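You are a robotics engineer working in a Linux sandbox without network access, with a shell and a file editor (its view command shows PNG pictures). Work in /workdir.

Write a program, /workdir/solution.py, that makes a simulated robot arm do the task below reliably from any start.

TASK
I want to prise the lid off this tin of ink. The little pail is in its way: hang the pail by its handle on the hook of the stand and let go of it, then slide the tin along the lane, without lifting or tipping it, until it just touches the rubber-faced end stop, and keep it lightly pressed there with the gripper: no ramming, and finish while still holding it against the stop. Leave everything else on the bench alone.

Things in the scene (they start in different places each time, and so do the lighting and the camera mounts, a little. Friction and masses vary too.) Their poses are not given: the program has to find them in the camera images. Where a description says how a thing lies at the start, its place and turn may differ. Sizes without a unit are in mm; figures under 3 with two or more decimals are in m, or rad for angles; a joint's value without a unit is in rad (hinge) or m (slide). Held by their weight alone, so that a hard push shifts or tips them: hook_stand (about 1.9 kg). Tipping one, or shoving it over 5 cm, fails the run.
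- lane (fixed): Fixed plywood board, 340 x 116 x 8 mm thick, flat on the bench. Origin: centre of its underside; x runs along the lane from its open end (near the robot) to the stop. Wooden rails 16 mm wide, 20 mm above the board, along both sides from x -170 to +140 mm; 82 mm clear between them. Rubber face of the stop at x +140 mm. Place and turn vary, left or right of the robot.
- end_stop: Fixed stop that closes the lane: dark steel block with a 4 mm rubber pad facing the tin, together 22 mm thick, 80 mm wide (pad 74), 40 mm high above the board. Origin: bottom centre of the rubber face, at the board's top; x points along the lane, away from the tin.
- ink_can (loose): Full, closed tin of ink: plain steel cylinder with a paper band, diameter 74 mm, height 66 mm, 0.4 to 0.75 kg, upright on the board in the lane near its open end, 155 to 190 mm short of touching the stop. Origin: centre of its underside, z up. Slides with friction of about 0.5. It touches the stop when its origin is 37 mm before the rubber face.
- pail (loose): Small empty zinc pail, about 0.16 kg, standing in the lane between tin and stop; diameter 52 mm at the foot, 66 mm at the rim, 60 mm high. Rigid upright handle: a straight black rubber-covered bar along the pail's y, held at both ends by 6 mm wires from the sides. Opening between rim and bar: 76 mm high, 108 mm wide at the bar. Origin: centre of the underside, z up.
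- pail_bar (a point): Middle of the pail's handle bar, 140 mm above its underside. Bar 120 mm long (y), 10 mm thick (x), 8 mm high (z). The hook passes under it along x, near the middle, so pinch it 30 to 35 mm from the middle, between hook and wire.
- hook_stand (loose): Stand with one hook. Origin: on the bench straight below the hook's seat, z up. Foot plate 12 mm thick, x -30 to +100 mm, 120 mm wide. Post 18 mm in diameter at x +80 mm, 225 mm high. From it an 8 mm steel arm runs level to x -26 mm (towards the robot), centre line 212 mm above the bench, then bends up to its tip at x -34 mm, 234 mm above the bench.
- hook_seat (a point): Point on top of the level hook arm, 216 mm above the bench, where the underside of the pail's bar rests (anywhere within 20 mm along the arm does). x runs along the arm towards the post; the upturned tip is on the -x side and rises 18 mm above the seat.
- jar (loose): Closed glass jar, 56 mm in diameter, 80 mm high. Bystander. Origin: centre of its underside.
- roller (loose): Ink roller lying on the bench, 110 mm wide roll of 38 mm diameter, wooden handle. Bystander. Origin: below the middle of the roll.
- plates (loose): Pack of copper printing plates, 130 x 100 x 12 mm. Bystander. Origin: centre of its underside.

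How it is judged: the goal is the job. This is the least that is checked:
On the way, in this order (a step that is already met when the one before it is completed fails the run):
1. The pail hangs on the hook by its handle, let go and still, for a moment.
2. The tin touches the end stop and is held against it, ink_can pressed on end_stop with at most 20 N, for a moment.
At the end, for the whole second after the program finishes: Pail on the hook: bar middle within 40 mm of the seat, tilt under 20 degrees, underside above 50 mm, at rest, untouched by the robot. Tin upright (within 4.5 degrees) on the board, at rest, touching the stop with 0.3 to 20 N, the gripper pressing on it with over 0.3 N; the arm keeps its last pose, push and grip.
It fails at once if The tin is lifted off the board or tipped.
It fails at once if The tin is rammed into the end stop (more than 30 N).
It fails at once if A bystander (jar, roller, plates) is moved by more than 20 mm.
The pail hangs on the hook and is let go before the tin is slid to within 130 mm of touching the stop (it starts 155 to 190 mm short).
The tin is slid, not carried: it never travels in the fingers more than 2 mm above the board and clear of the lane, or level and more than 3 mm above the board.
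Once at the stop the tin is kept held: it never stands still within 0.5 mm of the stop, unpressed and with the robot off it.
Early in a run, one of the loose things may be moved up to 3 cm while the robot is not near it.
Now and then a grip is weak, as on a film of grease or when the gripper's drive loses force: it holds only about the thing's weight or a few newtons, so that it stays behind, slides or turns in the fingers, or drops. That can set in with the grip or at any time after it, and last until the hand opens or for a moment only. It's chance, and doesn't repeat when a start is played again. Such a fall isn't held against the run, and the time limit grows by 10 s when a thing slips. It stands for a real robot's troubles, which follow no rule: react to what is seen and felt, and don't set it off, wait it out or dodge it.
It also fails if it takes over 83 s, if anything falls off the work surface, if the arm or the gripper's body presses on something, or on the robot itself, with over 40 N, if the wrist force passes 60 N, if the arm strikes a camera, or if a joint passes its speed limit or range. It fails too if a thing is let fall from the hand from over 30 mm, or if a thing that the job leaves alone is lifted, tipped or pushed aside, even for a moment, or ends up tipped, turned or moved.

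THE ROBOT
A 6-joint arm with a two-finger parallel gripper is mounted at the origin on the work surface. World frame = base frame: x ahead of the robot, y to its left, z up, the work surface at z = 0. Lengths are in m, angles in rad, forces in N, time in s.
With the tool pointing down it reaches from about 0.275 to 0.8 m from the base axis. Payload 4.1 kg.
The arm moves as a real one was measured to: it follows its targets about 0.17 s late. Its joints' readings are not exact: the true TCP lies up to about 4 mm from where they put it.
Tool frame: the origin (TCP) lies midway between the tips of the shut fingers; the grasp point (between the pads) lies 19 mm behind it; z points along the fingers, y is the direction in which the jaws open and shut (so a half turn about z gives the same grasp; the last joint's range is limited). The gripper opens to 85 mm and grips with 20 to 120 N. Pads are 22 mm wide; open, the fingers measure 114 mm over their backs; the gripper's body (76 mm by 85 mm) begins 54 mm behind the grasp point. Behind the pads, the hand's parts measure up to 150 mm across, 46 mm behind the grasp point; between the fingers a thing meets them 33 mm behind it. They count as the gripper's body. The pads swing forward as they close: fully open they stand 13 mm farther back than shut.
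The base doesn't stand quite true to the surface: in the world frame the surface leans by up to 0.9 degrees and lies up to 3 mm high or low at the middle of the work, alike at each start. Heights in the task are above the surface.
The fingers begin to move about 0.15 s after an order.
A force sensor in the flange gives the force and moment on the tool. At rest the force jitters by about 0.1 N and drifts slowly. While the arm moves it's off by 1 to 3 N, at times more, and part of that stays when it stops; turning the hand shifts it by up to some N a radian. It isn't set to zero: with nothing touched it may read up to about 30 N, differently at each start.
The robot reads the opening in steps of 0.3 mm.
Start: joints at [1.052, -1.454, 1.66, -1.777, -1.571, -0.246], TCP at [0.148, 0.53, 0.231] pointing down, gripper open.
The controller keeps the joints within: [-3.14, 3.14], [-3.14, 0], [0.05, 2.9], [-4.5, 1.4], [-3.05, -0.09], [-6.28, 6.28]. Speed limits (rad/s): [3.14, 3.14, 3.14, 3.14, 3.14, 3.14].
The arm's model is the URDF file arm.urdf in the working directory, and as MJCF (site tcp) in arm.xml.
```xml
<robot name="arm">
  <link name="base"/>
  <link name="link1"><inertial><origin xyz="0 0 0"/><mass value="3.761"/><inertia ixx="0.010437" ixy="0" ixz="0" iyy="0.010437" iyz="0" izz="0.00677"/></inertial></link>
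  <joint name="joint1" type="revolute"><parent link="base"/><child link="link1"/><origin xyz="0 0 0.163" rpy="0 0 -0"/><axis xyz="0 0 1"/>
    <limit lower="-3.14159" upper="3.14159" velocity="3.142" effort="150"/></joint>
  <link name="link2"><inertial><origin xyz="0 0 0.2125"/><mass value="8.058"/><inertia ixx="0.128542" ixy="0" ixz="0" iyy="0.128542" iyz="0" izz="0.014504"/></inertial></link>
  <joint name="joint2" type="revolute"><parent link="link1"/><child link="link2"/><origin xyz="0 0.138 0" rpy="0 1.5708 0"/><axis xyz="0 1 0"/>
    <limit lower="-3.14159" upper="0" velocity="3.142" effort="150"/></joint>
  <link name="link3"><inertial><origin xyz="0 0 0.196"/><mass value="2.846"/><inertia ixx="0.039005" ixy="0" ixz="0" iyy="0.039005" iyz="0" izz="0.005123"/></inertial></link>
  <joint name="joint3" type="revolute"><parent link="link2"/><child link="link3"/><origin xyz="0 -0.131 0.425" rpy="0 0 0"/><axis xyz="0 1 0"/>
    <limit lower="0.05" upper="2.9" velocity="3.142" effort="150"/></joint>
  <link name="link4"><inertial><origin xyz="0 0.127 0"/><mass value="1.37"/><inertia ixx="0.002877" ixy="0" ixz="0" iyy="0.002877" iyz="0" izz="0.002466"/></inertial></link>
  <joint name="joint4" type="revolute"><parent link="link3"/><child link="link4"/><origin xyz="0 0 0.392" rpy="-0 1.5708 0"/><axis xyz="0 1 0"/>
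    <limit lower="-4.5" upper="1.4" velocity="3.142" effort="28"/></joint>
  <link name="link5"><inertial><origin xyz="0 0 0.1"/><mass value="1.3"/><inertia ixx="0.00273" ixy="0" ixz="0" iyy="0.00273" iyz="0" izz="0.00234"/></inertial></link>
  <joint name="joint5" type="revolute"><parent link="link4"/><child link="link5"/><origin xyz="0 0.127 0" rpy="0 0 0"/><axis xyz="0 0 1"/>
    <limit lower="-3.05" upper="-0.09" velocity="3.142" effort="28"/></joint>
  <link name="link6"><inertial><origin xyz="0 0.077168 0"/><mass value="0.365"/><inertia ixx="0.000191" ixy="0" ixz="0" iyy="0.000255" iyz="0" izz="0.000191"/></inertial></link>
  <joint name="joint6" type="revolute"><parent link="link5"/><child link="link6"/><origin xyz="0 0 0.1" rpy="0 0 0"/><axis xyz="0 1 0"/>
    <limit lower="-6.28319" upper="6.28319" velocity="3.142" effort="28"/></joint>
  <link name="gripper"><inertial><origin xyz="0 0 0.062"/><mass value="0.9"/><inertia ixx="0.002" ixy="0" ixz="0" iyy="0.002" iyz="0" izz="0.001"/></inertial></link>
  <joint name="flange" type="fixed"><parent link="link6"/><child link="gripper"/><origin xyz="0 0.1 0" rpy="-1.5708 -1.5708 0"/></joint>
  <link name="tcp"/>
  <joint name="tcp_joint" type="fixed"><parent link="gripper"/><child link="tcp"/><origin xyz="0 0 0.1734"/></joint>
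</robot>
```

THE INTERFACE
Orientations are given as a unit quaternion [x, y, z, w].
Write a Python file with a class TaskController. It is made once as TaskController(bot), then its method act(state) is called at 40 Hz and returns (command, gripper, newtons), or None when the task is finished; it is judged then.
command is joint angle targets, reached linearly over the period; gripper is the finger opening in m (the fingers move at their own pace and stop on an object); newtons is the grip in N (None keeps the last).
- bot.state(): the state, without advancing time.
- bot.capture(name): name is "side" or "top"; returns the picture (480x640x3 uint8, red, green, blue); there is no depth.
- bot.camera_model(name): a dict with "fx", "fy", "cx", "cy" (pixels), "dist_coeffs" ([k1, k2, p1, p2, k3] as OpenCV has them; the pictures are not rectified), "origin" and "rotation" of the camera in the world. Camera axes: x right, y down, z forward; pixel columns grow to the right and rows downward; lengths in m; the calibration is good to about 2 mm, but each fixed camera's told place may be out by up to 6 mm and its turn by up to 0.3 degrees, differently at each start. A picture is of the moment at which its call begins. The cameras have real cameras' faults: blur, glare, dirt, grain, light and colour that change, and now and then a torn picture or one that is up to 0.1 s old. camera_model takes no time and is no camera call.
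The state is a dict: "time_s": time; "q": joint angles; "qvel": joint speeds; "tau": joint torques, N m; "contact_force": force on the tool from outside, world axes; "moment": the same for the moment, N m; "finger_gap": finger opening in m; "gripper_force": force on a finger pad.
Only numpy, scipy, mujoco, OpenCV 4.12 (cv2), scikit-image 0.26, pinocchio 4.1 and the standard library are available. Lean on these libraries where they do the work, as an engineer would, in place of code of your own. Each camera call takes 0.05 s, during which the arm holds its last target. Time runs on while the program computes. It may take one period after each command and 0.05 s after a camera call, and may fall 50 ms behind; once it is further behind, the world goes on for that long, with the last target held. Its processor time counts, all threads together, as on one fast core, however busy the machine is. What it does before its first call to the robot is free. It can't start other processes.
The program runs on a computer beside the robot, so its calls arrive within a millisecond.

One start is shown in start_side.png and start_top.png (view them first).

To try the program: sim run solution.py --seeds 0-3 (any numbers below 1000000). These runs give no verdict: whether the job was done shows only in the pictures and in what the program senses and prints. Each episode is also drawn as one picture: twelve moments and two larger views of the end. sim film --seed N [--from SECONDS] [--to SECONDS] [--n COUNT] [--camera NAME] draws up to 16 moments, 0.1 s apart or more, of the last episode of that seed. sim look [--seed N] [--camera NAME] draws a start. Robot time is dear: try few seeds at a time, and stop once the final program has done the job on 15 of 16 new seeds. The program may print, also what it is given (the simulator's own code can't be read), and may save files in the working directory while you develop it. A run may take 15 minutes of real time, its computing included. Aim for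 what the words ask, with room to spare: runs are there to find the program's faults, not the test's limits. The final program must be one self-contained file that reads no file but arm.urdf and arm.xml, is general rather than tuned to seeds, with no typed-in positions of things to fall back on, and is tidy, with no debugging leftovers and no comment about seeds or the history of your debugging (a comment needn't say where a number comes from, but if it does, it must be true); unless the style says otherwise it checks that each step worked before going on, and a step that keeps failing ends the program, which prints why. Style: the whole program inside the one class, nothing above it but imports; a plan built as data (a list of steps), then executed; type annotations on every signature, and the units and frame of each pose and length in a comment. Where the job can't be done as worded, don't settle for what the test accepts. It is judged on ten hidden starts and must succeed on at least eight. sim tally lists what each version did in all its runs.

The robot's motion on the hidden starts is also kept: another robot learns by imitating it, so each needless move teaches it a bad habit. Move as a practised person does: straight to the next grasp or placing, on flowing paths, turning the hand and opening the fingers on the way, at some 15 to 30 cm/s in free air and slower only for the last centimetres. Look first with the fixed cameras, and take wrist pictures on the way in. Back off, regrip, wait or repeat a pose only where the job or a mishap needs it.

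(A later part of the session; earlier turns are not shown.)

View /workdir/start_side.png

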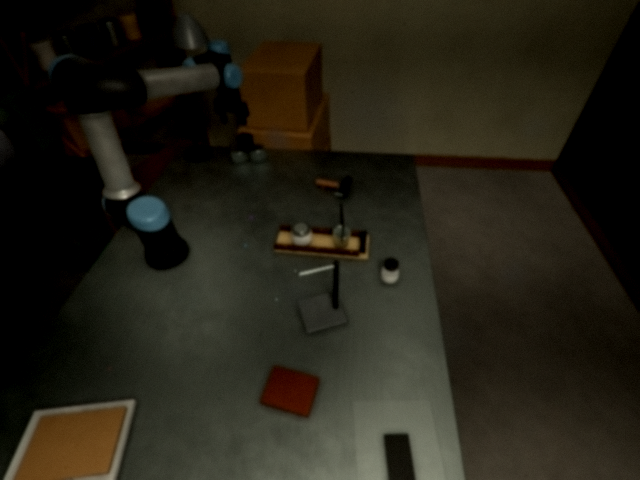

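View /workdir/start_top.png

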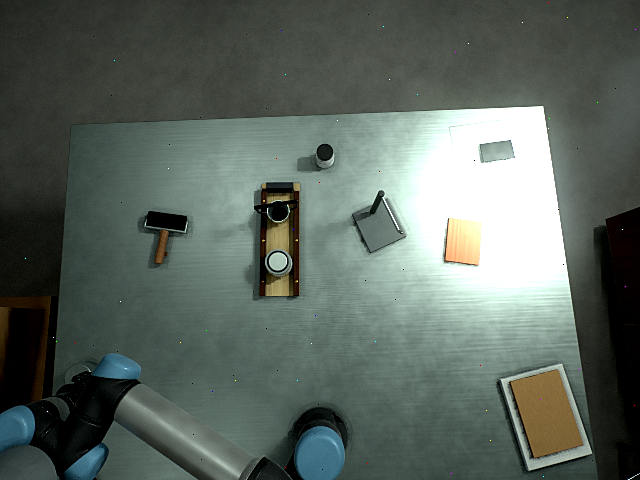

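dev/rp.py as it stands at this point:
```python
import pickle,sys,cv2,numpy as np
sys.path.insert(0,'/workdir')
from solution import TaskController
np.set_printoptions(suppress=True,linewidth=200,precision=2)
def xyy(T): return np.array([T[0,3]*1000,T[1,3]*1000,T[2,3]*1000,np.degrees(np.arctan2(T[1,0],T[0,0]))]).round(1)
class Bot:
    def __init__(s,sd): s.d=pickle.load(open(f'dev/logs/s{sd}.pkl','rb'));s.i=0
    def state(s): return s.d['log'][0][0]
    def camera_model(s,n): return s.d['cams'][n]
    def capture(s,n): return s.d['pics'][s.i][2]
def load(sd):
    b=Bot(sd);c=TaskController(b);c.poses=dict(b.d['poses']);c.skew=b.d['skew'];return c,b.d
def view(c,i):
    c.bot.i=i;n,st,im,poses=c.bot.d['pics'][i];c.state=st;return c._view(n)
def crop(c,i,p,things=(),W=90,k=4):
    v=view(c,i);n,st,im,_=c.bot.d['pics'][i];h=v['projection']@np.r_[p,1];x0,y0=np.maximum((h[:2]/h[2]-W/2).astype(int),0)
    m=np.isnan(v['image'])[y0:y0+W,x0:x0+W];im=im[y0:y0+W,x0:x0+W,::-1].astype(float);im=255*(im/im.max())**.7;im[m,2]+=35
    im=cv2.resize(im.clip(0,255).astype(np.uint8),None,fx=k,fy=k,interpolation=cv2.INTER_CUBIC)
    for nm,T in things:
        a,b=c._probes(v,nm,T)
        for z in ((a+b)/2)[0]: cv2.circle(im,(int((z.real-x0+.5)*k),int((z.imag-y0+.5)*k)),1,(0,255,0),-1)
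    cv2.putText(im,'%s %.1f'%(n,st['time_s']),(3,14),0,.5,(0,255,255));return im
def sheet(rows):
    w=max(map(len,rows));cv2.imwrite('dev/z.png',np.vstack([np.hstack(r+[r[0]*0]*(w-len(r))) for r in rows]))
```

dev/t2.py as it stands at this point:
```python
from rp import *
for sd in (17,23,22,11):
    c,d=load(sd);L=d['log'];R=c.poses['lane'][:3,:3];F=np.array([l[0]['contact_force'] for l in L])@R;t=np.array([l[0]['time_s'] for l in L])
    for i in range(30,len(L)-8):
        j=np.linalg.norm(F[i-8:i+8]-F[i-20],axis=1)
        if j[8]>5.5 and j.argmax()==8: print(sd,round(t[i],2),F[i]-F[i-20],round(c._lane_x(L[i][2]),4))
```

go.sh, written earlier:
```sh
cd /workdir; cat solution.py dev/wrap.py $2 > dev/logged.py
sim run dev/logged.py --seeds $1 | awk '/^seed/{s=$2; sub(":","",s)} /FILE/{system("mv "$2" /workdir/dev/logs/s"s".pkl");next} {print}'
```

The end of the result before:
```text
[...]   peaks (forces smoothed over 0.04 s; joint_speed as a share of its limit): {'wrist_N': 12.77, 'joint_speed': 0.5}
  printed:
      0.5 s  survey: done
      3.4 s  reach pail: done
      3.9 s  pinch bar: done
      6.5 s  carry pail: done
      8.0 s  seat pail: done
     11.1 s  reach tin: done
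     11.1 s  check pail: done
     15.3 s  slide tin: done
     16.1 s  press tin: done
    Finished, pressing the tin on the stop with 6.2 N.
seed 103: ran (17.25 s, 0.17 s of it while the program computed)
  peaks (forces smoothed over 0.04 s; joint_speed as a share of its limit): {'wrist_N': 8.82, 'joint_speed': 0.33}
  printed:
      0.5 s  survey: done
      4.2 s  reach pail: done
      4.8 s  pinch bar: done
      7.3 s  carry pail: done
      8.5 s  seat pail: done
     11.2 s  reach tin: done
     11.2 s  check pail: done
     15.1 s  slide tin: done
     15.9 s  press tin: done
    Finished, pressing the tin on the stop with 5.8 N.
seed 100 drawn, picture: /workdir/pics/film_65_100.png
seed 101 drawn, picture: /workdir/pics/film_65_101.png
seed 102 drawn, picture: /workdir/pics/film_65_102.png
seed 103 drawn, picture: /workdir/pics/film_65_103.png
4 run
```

```bash
cd /workdir; for r in 104-107 108-111 112-115; do sim run solution.py --seeds $r; done > dev/final.txt; grep -vE ": done|printed|drawn|^4 run" dev/final.txt; awk '/reach tin/{a=$1} /check pail/{printf "%.1f ",$1-a}' dev/final.txt
python - <<'E'
import cv2,glob,numpy as np
r=[]
for s in range(100,116):
    im=cv2.imread(glob.glob(f'pics/film_*_{s}.png')[0]);a=cv2.resize(im[805:975,150:430],None,fx=1.7,fy=1.7,interpolation=cv2.INTER_CUBIC);b=cv2.resize(im[830:1000,780:1060],None,fx=1.7,fy=1.7,interpolation=cv2.INTER_CUBIC)
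    cv2.putText(a,str(s),(5,20),0,.7,(0,0,255),2);r.append(np.hstack([a,b]))
for k in(0,1): cv2.imwrite(f'dev/end{k}.png',np.vstack([np.hstack(r[i:i+2]) for i in range(8*k,8*k+8,2)]))
E
```

View /workdir/dev/end0.png

View /workdir/dev/end1.png

```text
seed 104: ran (17.62 s, 0.17 s of it while the program computed)
  peaks (forces smoothed over 0.04 s; joint_speed as a share of its limit): {'wrist_N': 12.53, 'joint_speed': 0.28}
    Finished, pressing the tin on the stop with 6.2 N.
seed 105: ran (16.36 s, 0.16 s of it while the program computed)
  peaks (forces smoothed over 0.04 s; joint_speed as a share of its limit): {'wrist_N': 11.62, 'joint_speed': 0.36}
    Finished, pressing the tin on the stop with 6.3 N.
seed 106: ran (17.57 s, 0.17 s of it while the program computed)
  peaks (forces smoothed over 0.04 s; joint_speed as a share of its limit): {'wrist_N': 11.04, 'joint_speed': 0.3}
    Finished, pressing the tin on the stop with 5.9 N.
seed 107: ran (17.39 s, 0.17 s of it while the program computed)
  peaks (forces smoothed over 0.04 s; joint_speed as a share of its limit): {'wrist_N': 11.24, 'joint_speed': 0.33}
    Finished, pressing the tin on the stop with 6.1 N.
seed 108: ran (17.64 s, 0.17 s of it while the program computed)
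  peaks (forces smoothed over 0.04 s; joint_speed as a share of its limit): {'wrist_N': 10.43, 'joint_speed': 0.28}
    Finished, pressing the tin on the stop with 6.2 N.
seed 109: ran (18.22 s, 0.19 s of it while the program computed)
  peaks (forces smoothed over 0.04 s; joint_speed as a share of its limit): {'wrist_N': 9.66, 'joint_speed': 0.54}
    Finished, pressing the tin on the stop with 6.0 N.
seed 110: ran (18.4 s, 0.17 s of it while the program computed)
  peaks (forces smoothed over 0.04 s; joint_speed as a share of its limit): {'wrist_N': 11.13, 'joint_speed': 0.52}
    Finished, pressing the tin on the stop with 6.2 N.
seed 111: ran (17.28 s, 0.21 s of it while the program computed)
  peaks (forces smoothed over 0.04 s; joint_speed as a share of its limit): {'wrist_N': 10.17, 'joint_speed': 0.31}
    Finished, pressing the tin on the stop with 6.3 N.
seed 112: ran (17.82 s, 0.17 s of it while the program computed)
  peaks (forces smoothed over 0.04 s; joint_speed as a share of its limit): {'wrist_N': 10.72, 'joint_speed': 0.31}
    Finished, pressing the tin on the stop with 6.0 N.
seed 113: ran (16.53 s, 0.16 s of it while the program computed)
  peaks (forces smoothed over 0.04 s; joint_speed as a share of its limit): {'wrist_N': 10.82, 'joint_speed': 0.48}
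    Finished, pressing the tin on the stop with 6.3 N.
seed 114: ran (18.15 s, 0.2 s of it while the program computed)
  peaks (forces smoothed over 0.04 s; joint_speed as a share of its limit): {'wrist_N': 10.37, 'joint_speed': 0.33}
    Finished, pressing the tin on the stop with 6.3 N.
seed 115: ran (18.63 s, 0.16 s of it while the program computed)
  peaks (forces smoothed over 0.04 s; joint_speed as a share of its limit): {'wrist_N': 11.72, 'joint_speed': 0.37}
    Finished, pressing the tin on the stop with 6.1 N.
0.0 0.0 0.0 0.0 0.0 0.0 0.0 0.0 0.0 0.0 0.0 0.0
```

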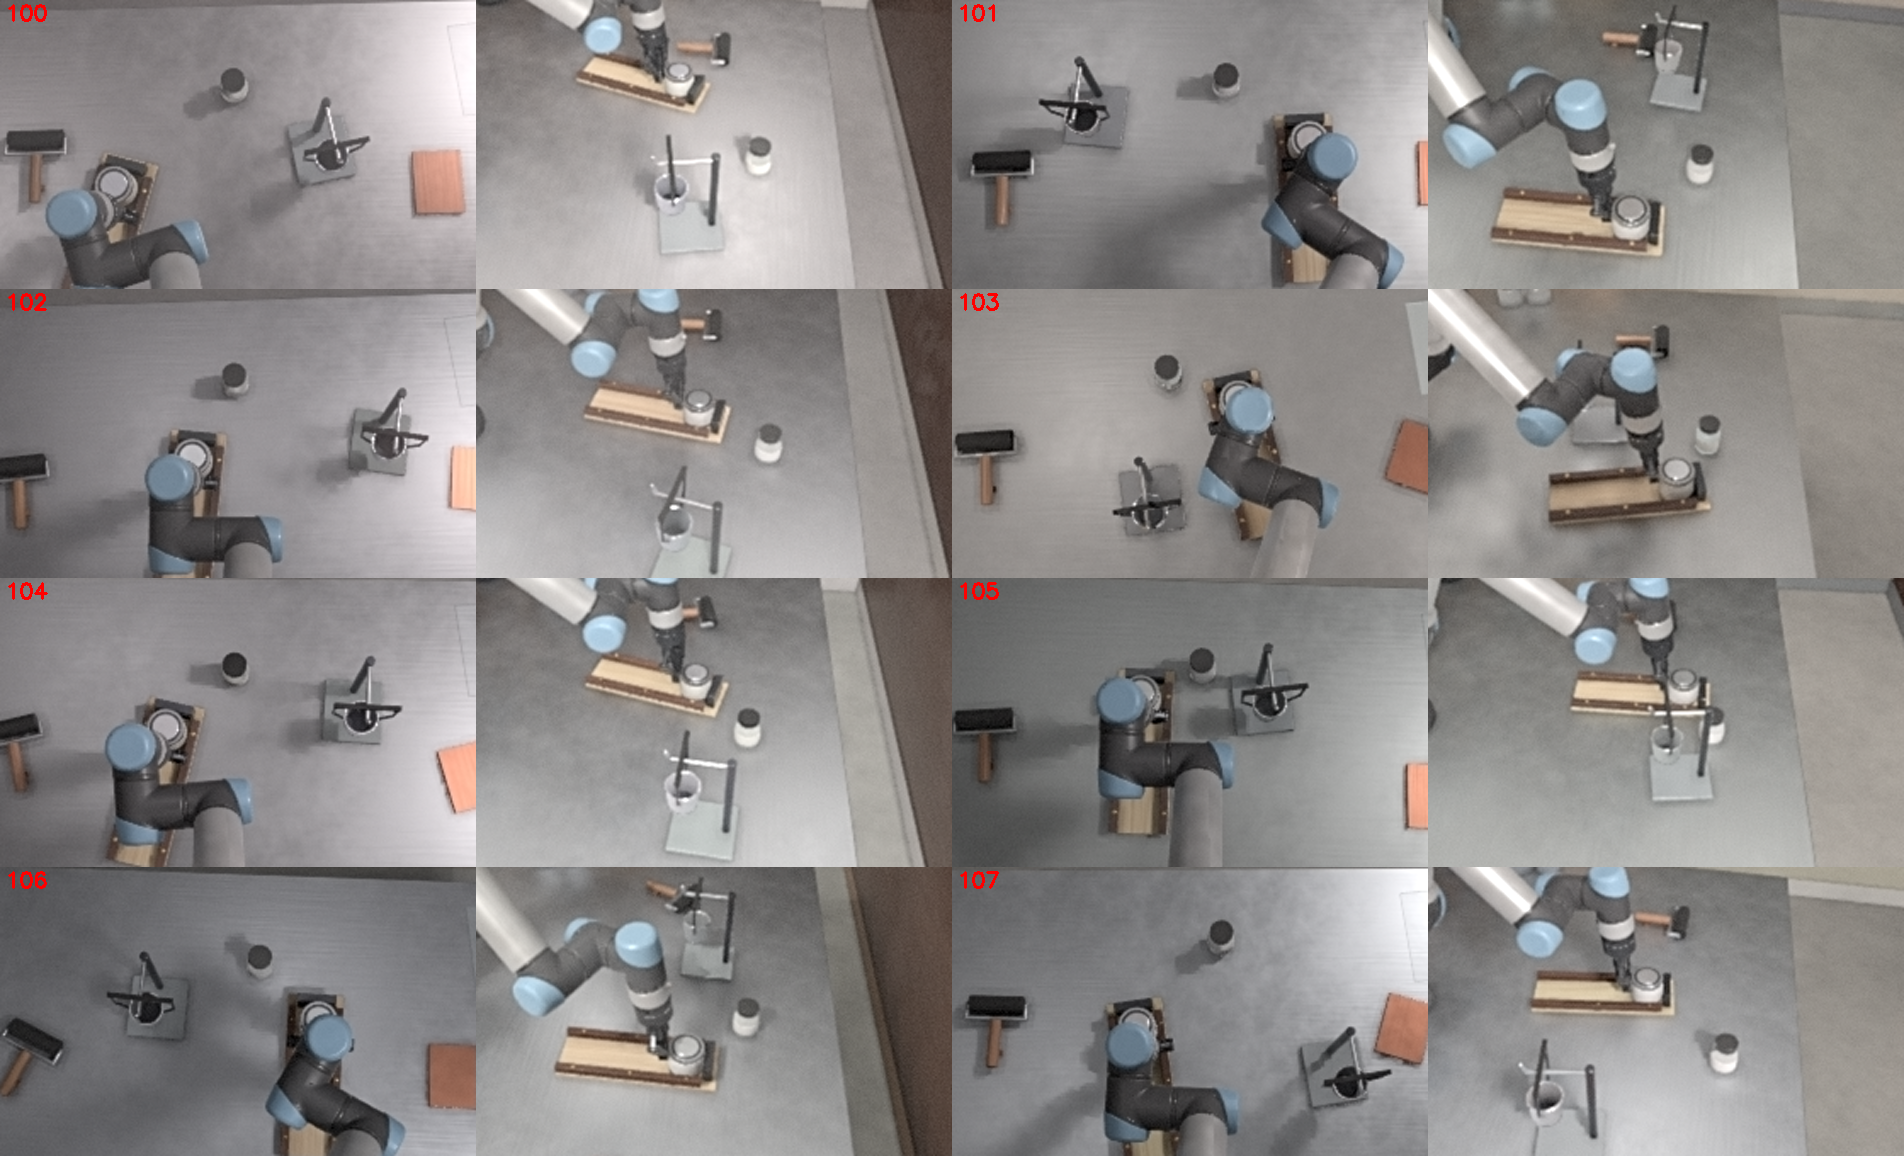

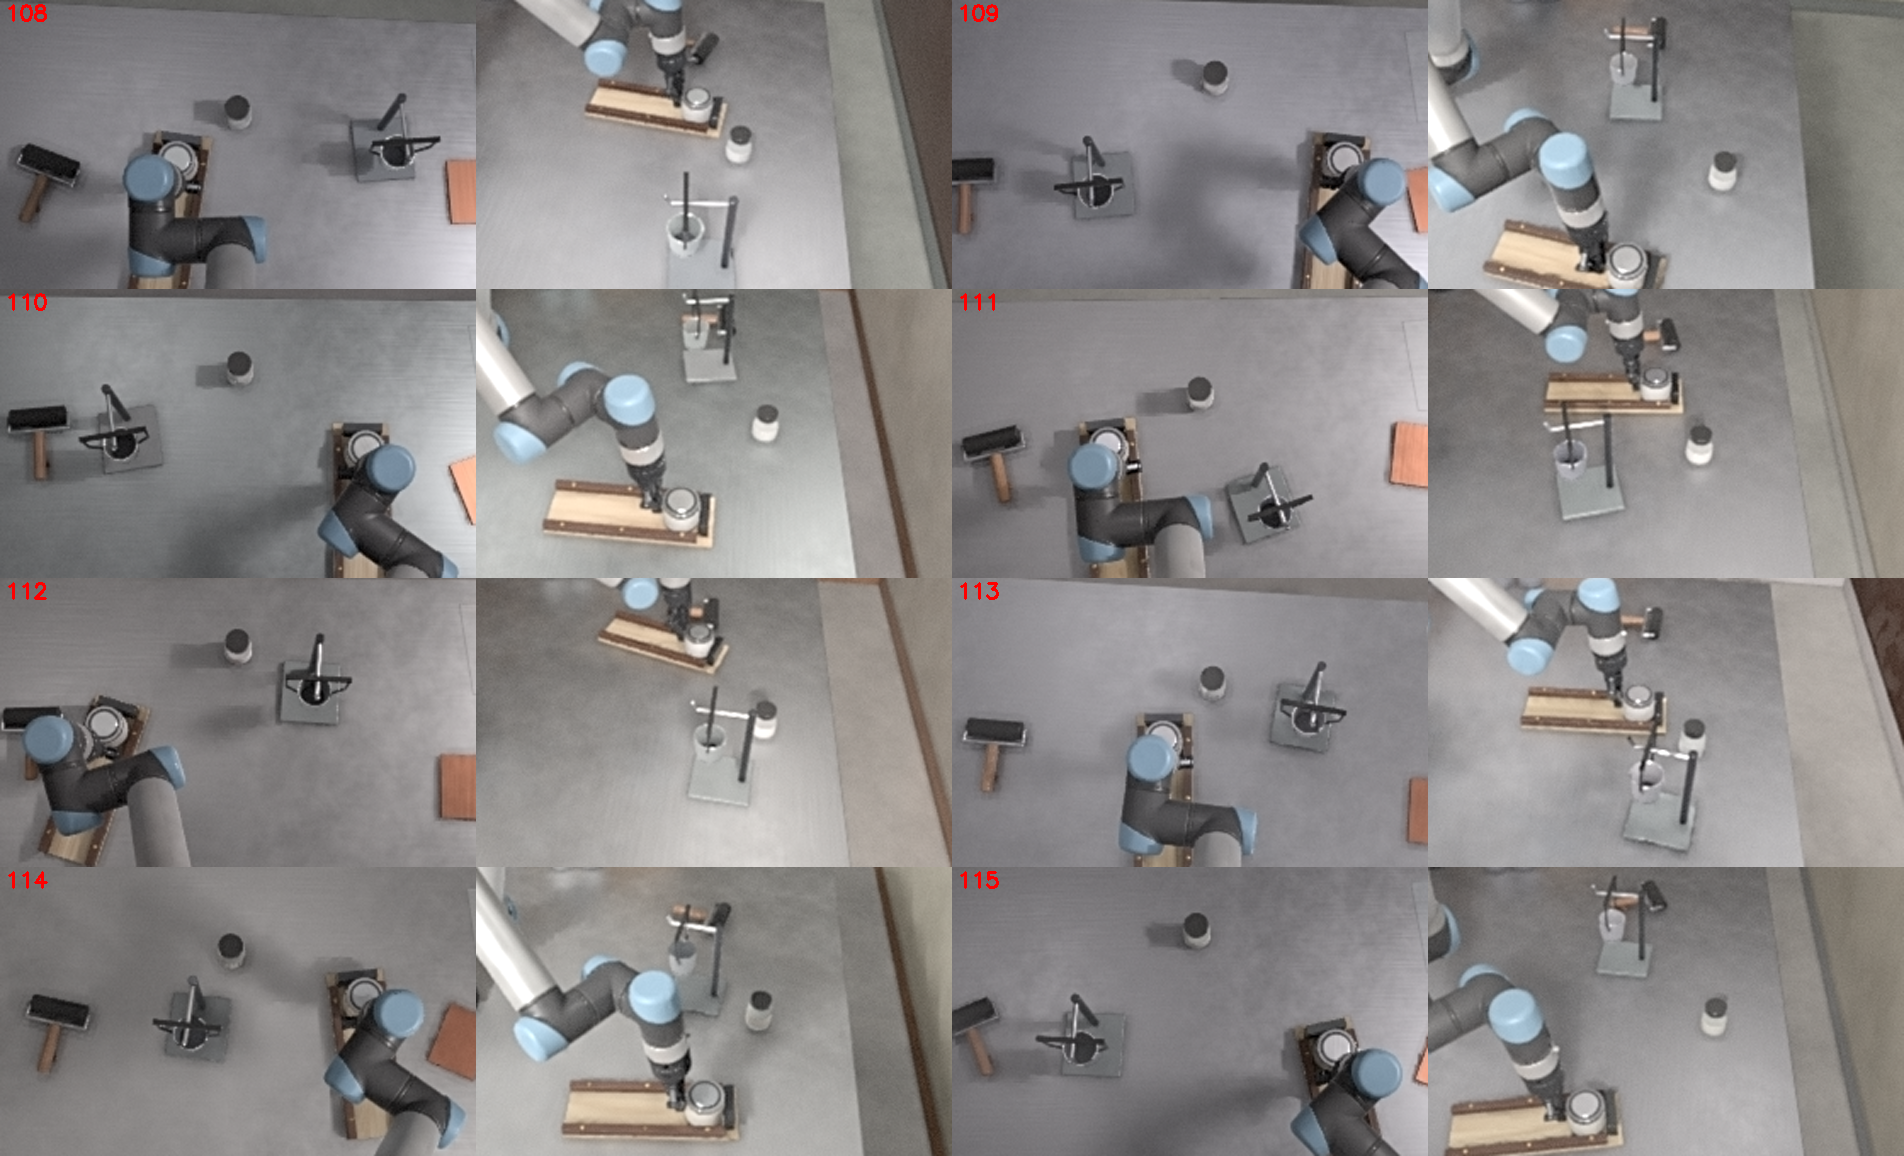

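```bash
cd /workdir; bash dev/go.sh 116 dev/stay.py | grep -E "^seed|peaks|slip|find|Fin|Giv|Err"; bash dev/go.sh 117 dev/drop.py | grep -E "^seed|peaks|slip|find|Fin|Giv|Err"
python - <<'E'
import ast
t=ast.parse(open('solution.py').read());print({type(n).__name__ for n in t.body})
print([f.name for f in ast.walk(t) if isinstance(f,ast.FunctionDef) and (f.returns is None or any(a.annotation is None and a.arg!='self' for a in f.args.args))])
E
grep -niE "seed|debug|_note|pickle" solution.py; sim tally | tail -8
```

```text
seed 116: ran (23.53 s, 0.21 s of it while the program computed)
  peaks (forces smoothed over 0.04 s; joint_speed as a share of its limit): {'wrist_N': 11.33, 'joint_speed': 0.51}
      4.7 s  carry pail: the pail slipped out of the fingers
      7.4 s  find pail: standing
    Finished, pressing the tin on the stop with 6.3 N.
seed 116 drawn, picture: /workdir/pics/film_78_116.png
seed 117: ran (33.65 s, 2.5 s of it while the program computed)
  peaks (forces smoothed over 0.04 s; joint_speed as a share of its limit): {'wrist_N': 50.44, 'joint_speed': 0.24}
      9.0 s  find pail: standing
     12.3 s  carry pail: the pail slipped out of the fingers
     15.4 s  find pail: standing
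    Finished, pressing the tin on the stop with 6.0 N.
seed 117 drawn, picture: /workdir/pics/film_79_117.png
{'ClassDef', 'ImportFrom', 'Import'}
[]
version 9, dev/logged.py: 5 runs, on seeds 11,17-18,22-23; peak wrist force 14 N, highest fall 0 mm, largest shift of a thing to be left alone 0 mm
version 10, dev/logged.py: 1 runs, on seeds 15; peak wrist force 12 N, highest fall 0 mm, largest shift of a thing to be left alone 0 mm
version 11, dev/logged.py: 2 runs, on seeds 13,21; peak wrist force 10 N, highest fall 46 mm, largest shift of a thing to be left alone 0 mm
version 12, dev/logged.py: 4 runs, on seeds 2-3,13-14; peak wrist force 3 N, highest fall 68 mm, largest shift of a thing to be left alone 0 mm
version 13, dev/logged.py: 4 runs, on seeds 8,13,19-20; peak wrist force 11 N, highest fall 86 mm, largest shift of a thing to be left alone 0 mm
version 14, solution.py as it stands: 16 runs, on seeds 100-115; peak wrist force 13 N, highest fall 0 mm, largest shift of a thing to be left alone 0 mm
version 15, dev/logged.py: 1 runs, on seeds 116; peak wrist force 11 N, highest fall 0 mm, largest shift of a thing to be left alone 0 mm
version 16, dev/logged.py: 1 runs, on seeds 117; peak wrist force 50 N, highest fall 0 mm, largest shift of a thing to be left alone 0 mm
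```

```bash
cd /workdir; cp dev/logs/s117.pkl dev/logs/sx117.pkl; python dev/plot.py 117:0:17; cp dev/z.png dev/z1.png; cat > dev/t2.py <<'E'
from rp import *
c,d=load(117);P=d['pics'];r=[]
for i,p in enumerate(P[:26]):
    print(i,p[0],round(p[1]['time_s'],2),{k:xyy(v).tolist() for k,v in p[3].items()})
for i in (0,1,2,3,6,7,8,9,10,12,15,19):
    ps=P[max(i,6)][3];r.append(crop(c,i,(c.poses['lane']@c._pose(.02,0,.05))[:3,3],[(k,ps[k]) for k in('pail','lane')],W=118))
sheet([r[:4],r[4:8],r[8:]])
E
python dev/t2.py
```

View /workdir/dev/z1.png

View /workdir/dev/z.png

```text
0 top 0.0 {}
1 top 0.0 {}
2 top 0.0 {}
3 side 0.0 {}
4 side 0.0 {}
5 side 0.0 {}
6 top 1.48 {'tin': [422.3, 311.9, 8.0, 0.0], 'lane': [490.8, 304.2, 0.0, -5.0], 'pail': [556.4, 301.1, 8.0, 2.4], 'stand': [654.3, -258.6, 0.0, -0.0]}
7 side 2.26 {'tin': [422.3, 311.9, 8.0, 0.0], 'lane': [490.8, 304.2, 0.0, -5.0], 'pail': [556.4, 301.1, 8.0, 2.4], 'stand': [654.3, -258.6, 0.0, -0.0]}
8 top 2.26 {'tin': [422.3, 311.9, 8.0, 0.0], 'lane': [490.8, 304.2, 0.0, -5.0], 'pail': [556.4, 301.1, 8.0, 2.4], 'stand': [654.3, -258.6, 0.0, -0.0]}
9 side 2.26 {'tin': [422.3, 311.9, 8.0, 0.0], 'lane': [490.8, 304.2, 0.0, -5.0], 'pail': [556.4, 301.1, 8.0, 2.4], 'stand': [654.3, -258.6, 0.0, -0.0]}
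10 top 5.91 {'tin': [422.3, 311.9, 8.0, 0.0], 'lane': [490.8, 304.2, 0.0, -5.0], 'pail': [579.0, 290.1, 8.0, -8.5], 'stand': [654.3, -258.6, 0.0, -0.0]}
11 side 5.91 {'tin': [422.3, 311.9, 8.0, 0.0], 'lane': [490.8, 304.2, 0.0, -5.0], 'pail': [579.0, 290.1, 8.0, -8.5], 'stand': [654.3, -258.6, 0.0, -0.0]}
12 top 5.91 {'tin': [422.3, 311.9, 8.0, 0.0], 'lane': [490.8, 304.2, 0.0, -5.0], 'pail': [579.0, 290.1, 8.0, -8.5], 'stand': [654.3, -258.6, 0.0, -0.0]}
13 side 5.91 {'tin': [422.3, 311.9, 8.0, 0.0], 'lane': [490.8, 304.2, 0.0, -5.0], 'pail': [579.0, 290.1, 8.0, -8.5], 'stand': [654.3, -258.6, 0.0, -0.0]}
14 top 5.91 {'tin': [422.3, 311.9, 8.0, 0.0], 'lane': [490.8, 304.2, 0.0, -5.0], 'pail': [579.0, 290.1, 8.0, -8.5], 'stand': [650.8, -284.6, 0.0, 0.3]}
15 top 5.91 {'tin': [422.3, 311.9, 8.0, 0.0], 'lane': [490.8, 304.2, 0.0, -5.0], 'pail': [579.0, 290.1, 8.0, -8.5], 'stand': [650.8, -284.6, 0.0, 0.3]}
16 top 5.91 {'tin': [422.3, 311.9, 8.0, 0.0], 'lane': [490.8, 304.2, 0.0, -5.0], 'pail': [579.0, 290.1, 8.0, -8.5], 'stand': [650.8, -284.6, 0.0, 0.3]}
17 side 5.91 {'tin': [422.3, 311.9, 8.0, 0.0], 'lane': [490.8, 304.2, 0.0, -5.0], 'pail': [579.0, 290.1, 8.0, -8.5], 'stand': [650.8, -284.6, 0.0, 0.3]}
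18 side 5.91 {'tin': [422.3, 311.9, 8.0, 0.0], 'lane': [490.8, 304.2, 0.0, -5.0], 'pail': [579.0, 290.1, 8.0, -8.5], 'stand': [650.8, -284.6, 0.0, 0.3]}
19 side 5.91 {'tin': [422.3, 311.9, 8.0, 0.0], 'lane': [490.8, 304.2, 0.0, -5.0], 'pail': [579.0, 290.1, 8.0, -8.5], 'stand': [650.8, -284.6, 0.0, 0.3]}
20 top 5.91 {'tin': [422.3, 311.9, 8.0, 0.0], 'lane': [490.8, 304.2, 0.0, -5.0], 'pail': [556.5, 302.1, 4.0, 2.1], 'stand': [650.8, -284.6, 0.0, 0.3]}
21 top 8.97 {'tin': [422.3, 311.9, 8.0, 0.0], 'lane': [490.8, 304.2, 0.0, -5.0], 'pail': [556.5, 302.1, 4.0, 2.1], 'stand': [650.8, -284.6, 0.0, 0.3]}
22 side 8.97 {'tin': [422.3, 311.9, 8.0, 0.0], 'lane': [490.8, 304.2, 0.0, -5.0], 'pail': [556.5, 302.1, 4.0, 2.1], 'stand': [650.8, -284.6, 0.0, 0.3]}
23 top 9.62 {'tin': [422.3, 311.9, 8.0, 0.0], 'lane': [490.8, 304.2, 0.0, -5.0], 'pail': [557.0, 302.1, 4.0, 2.4], 'stand': [650.8, -284.6, 0.0, 0.3]}
24 side 10.39 {'tin': [422.3, 311.9, 8.0, 0.0], 'lane': [490.8, 304.2, 0.0, -5.0], 'pail': [557.0, 302.1, 4.0, 2.4], 'stand': [650.8, -284.6, 0.0, 0.3]}
25 top 10.39 {'tin': [422.3, 311.9, 8.0, 0.0], 'lane': [490.8, 304.2, 0.0, -5.0], 'pail': [557.0, 302.1, 4.0, 2.4], 'stand': [650.8, -284.6, 0.0, 0.3]}
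```

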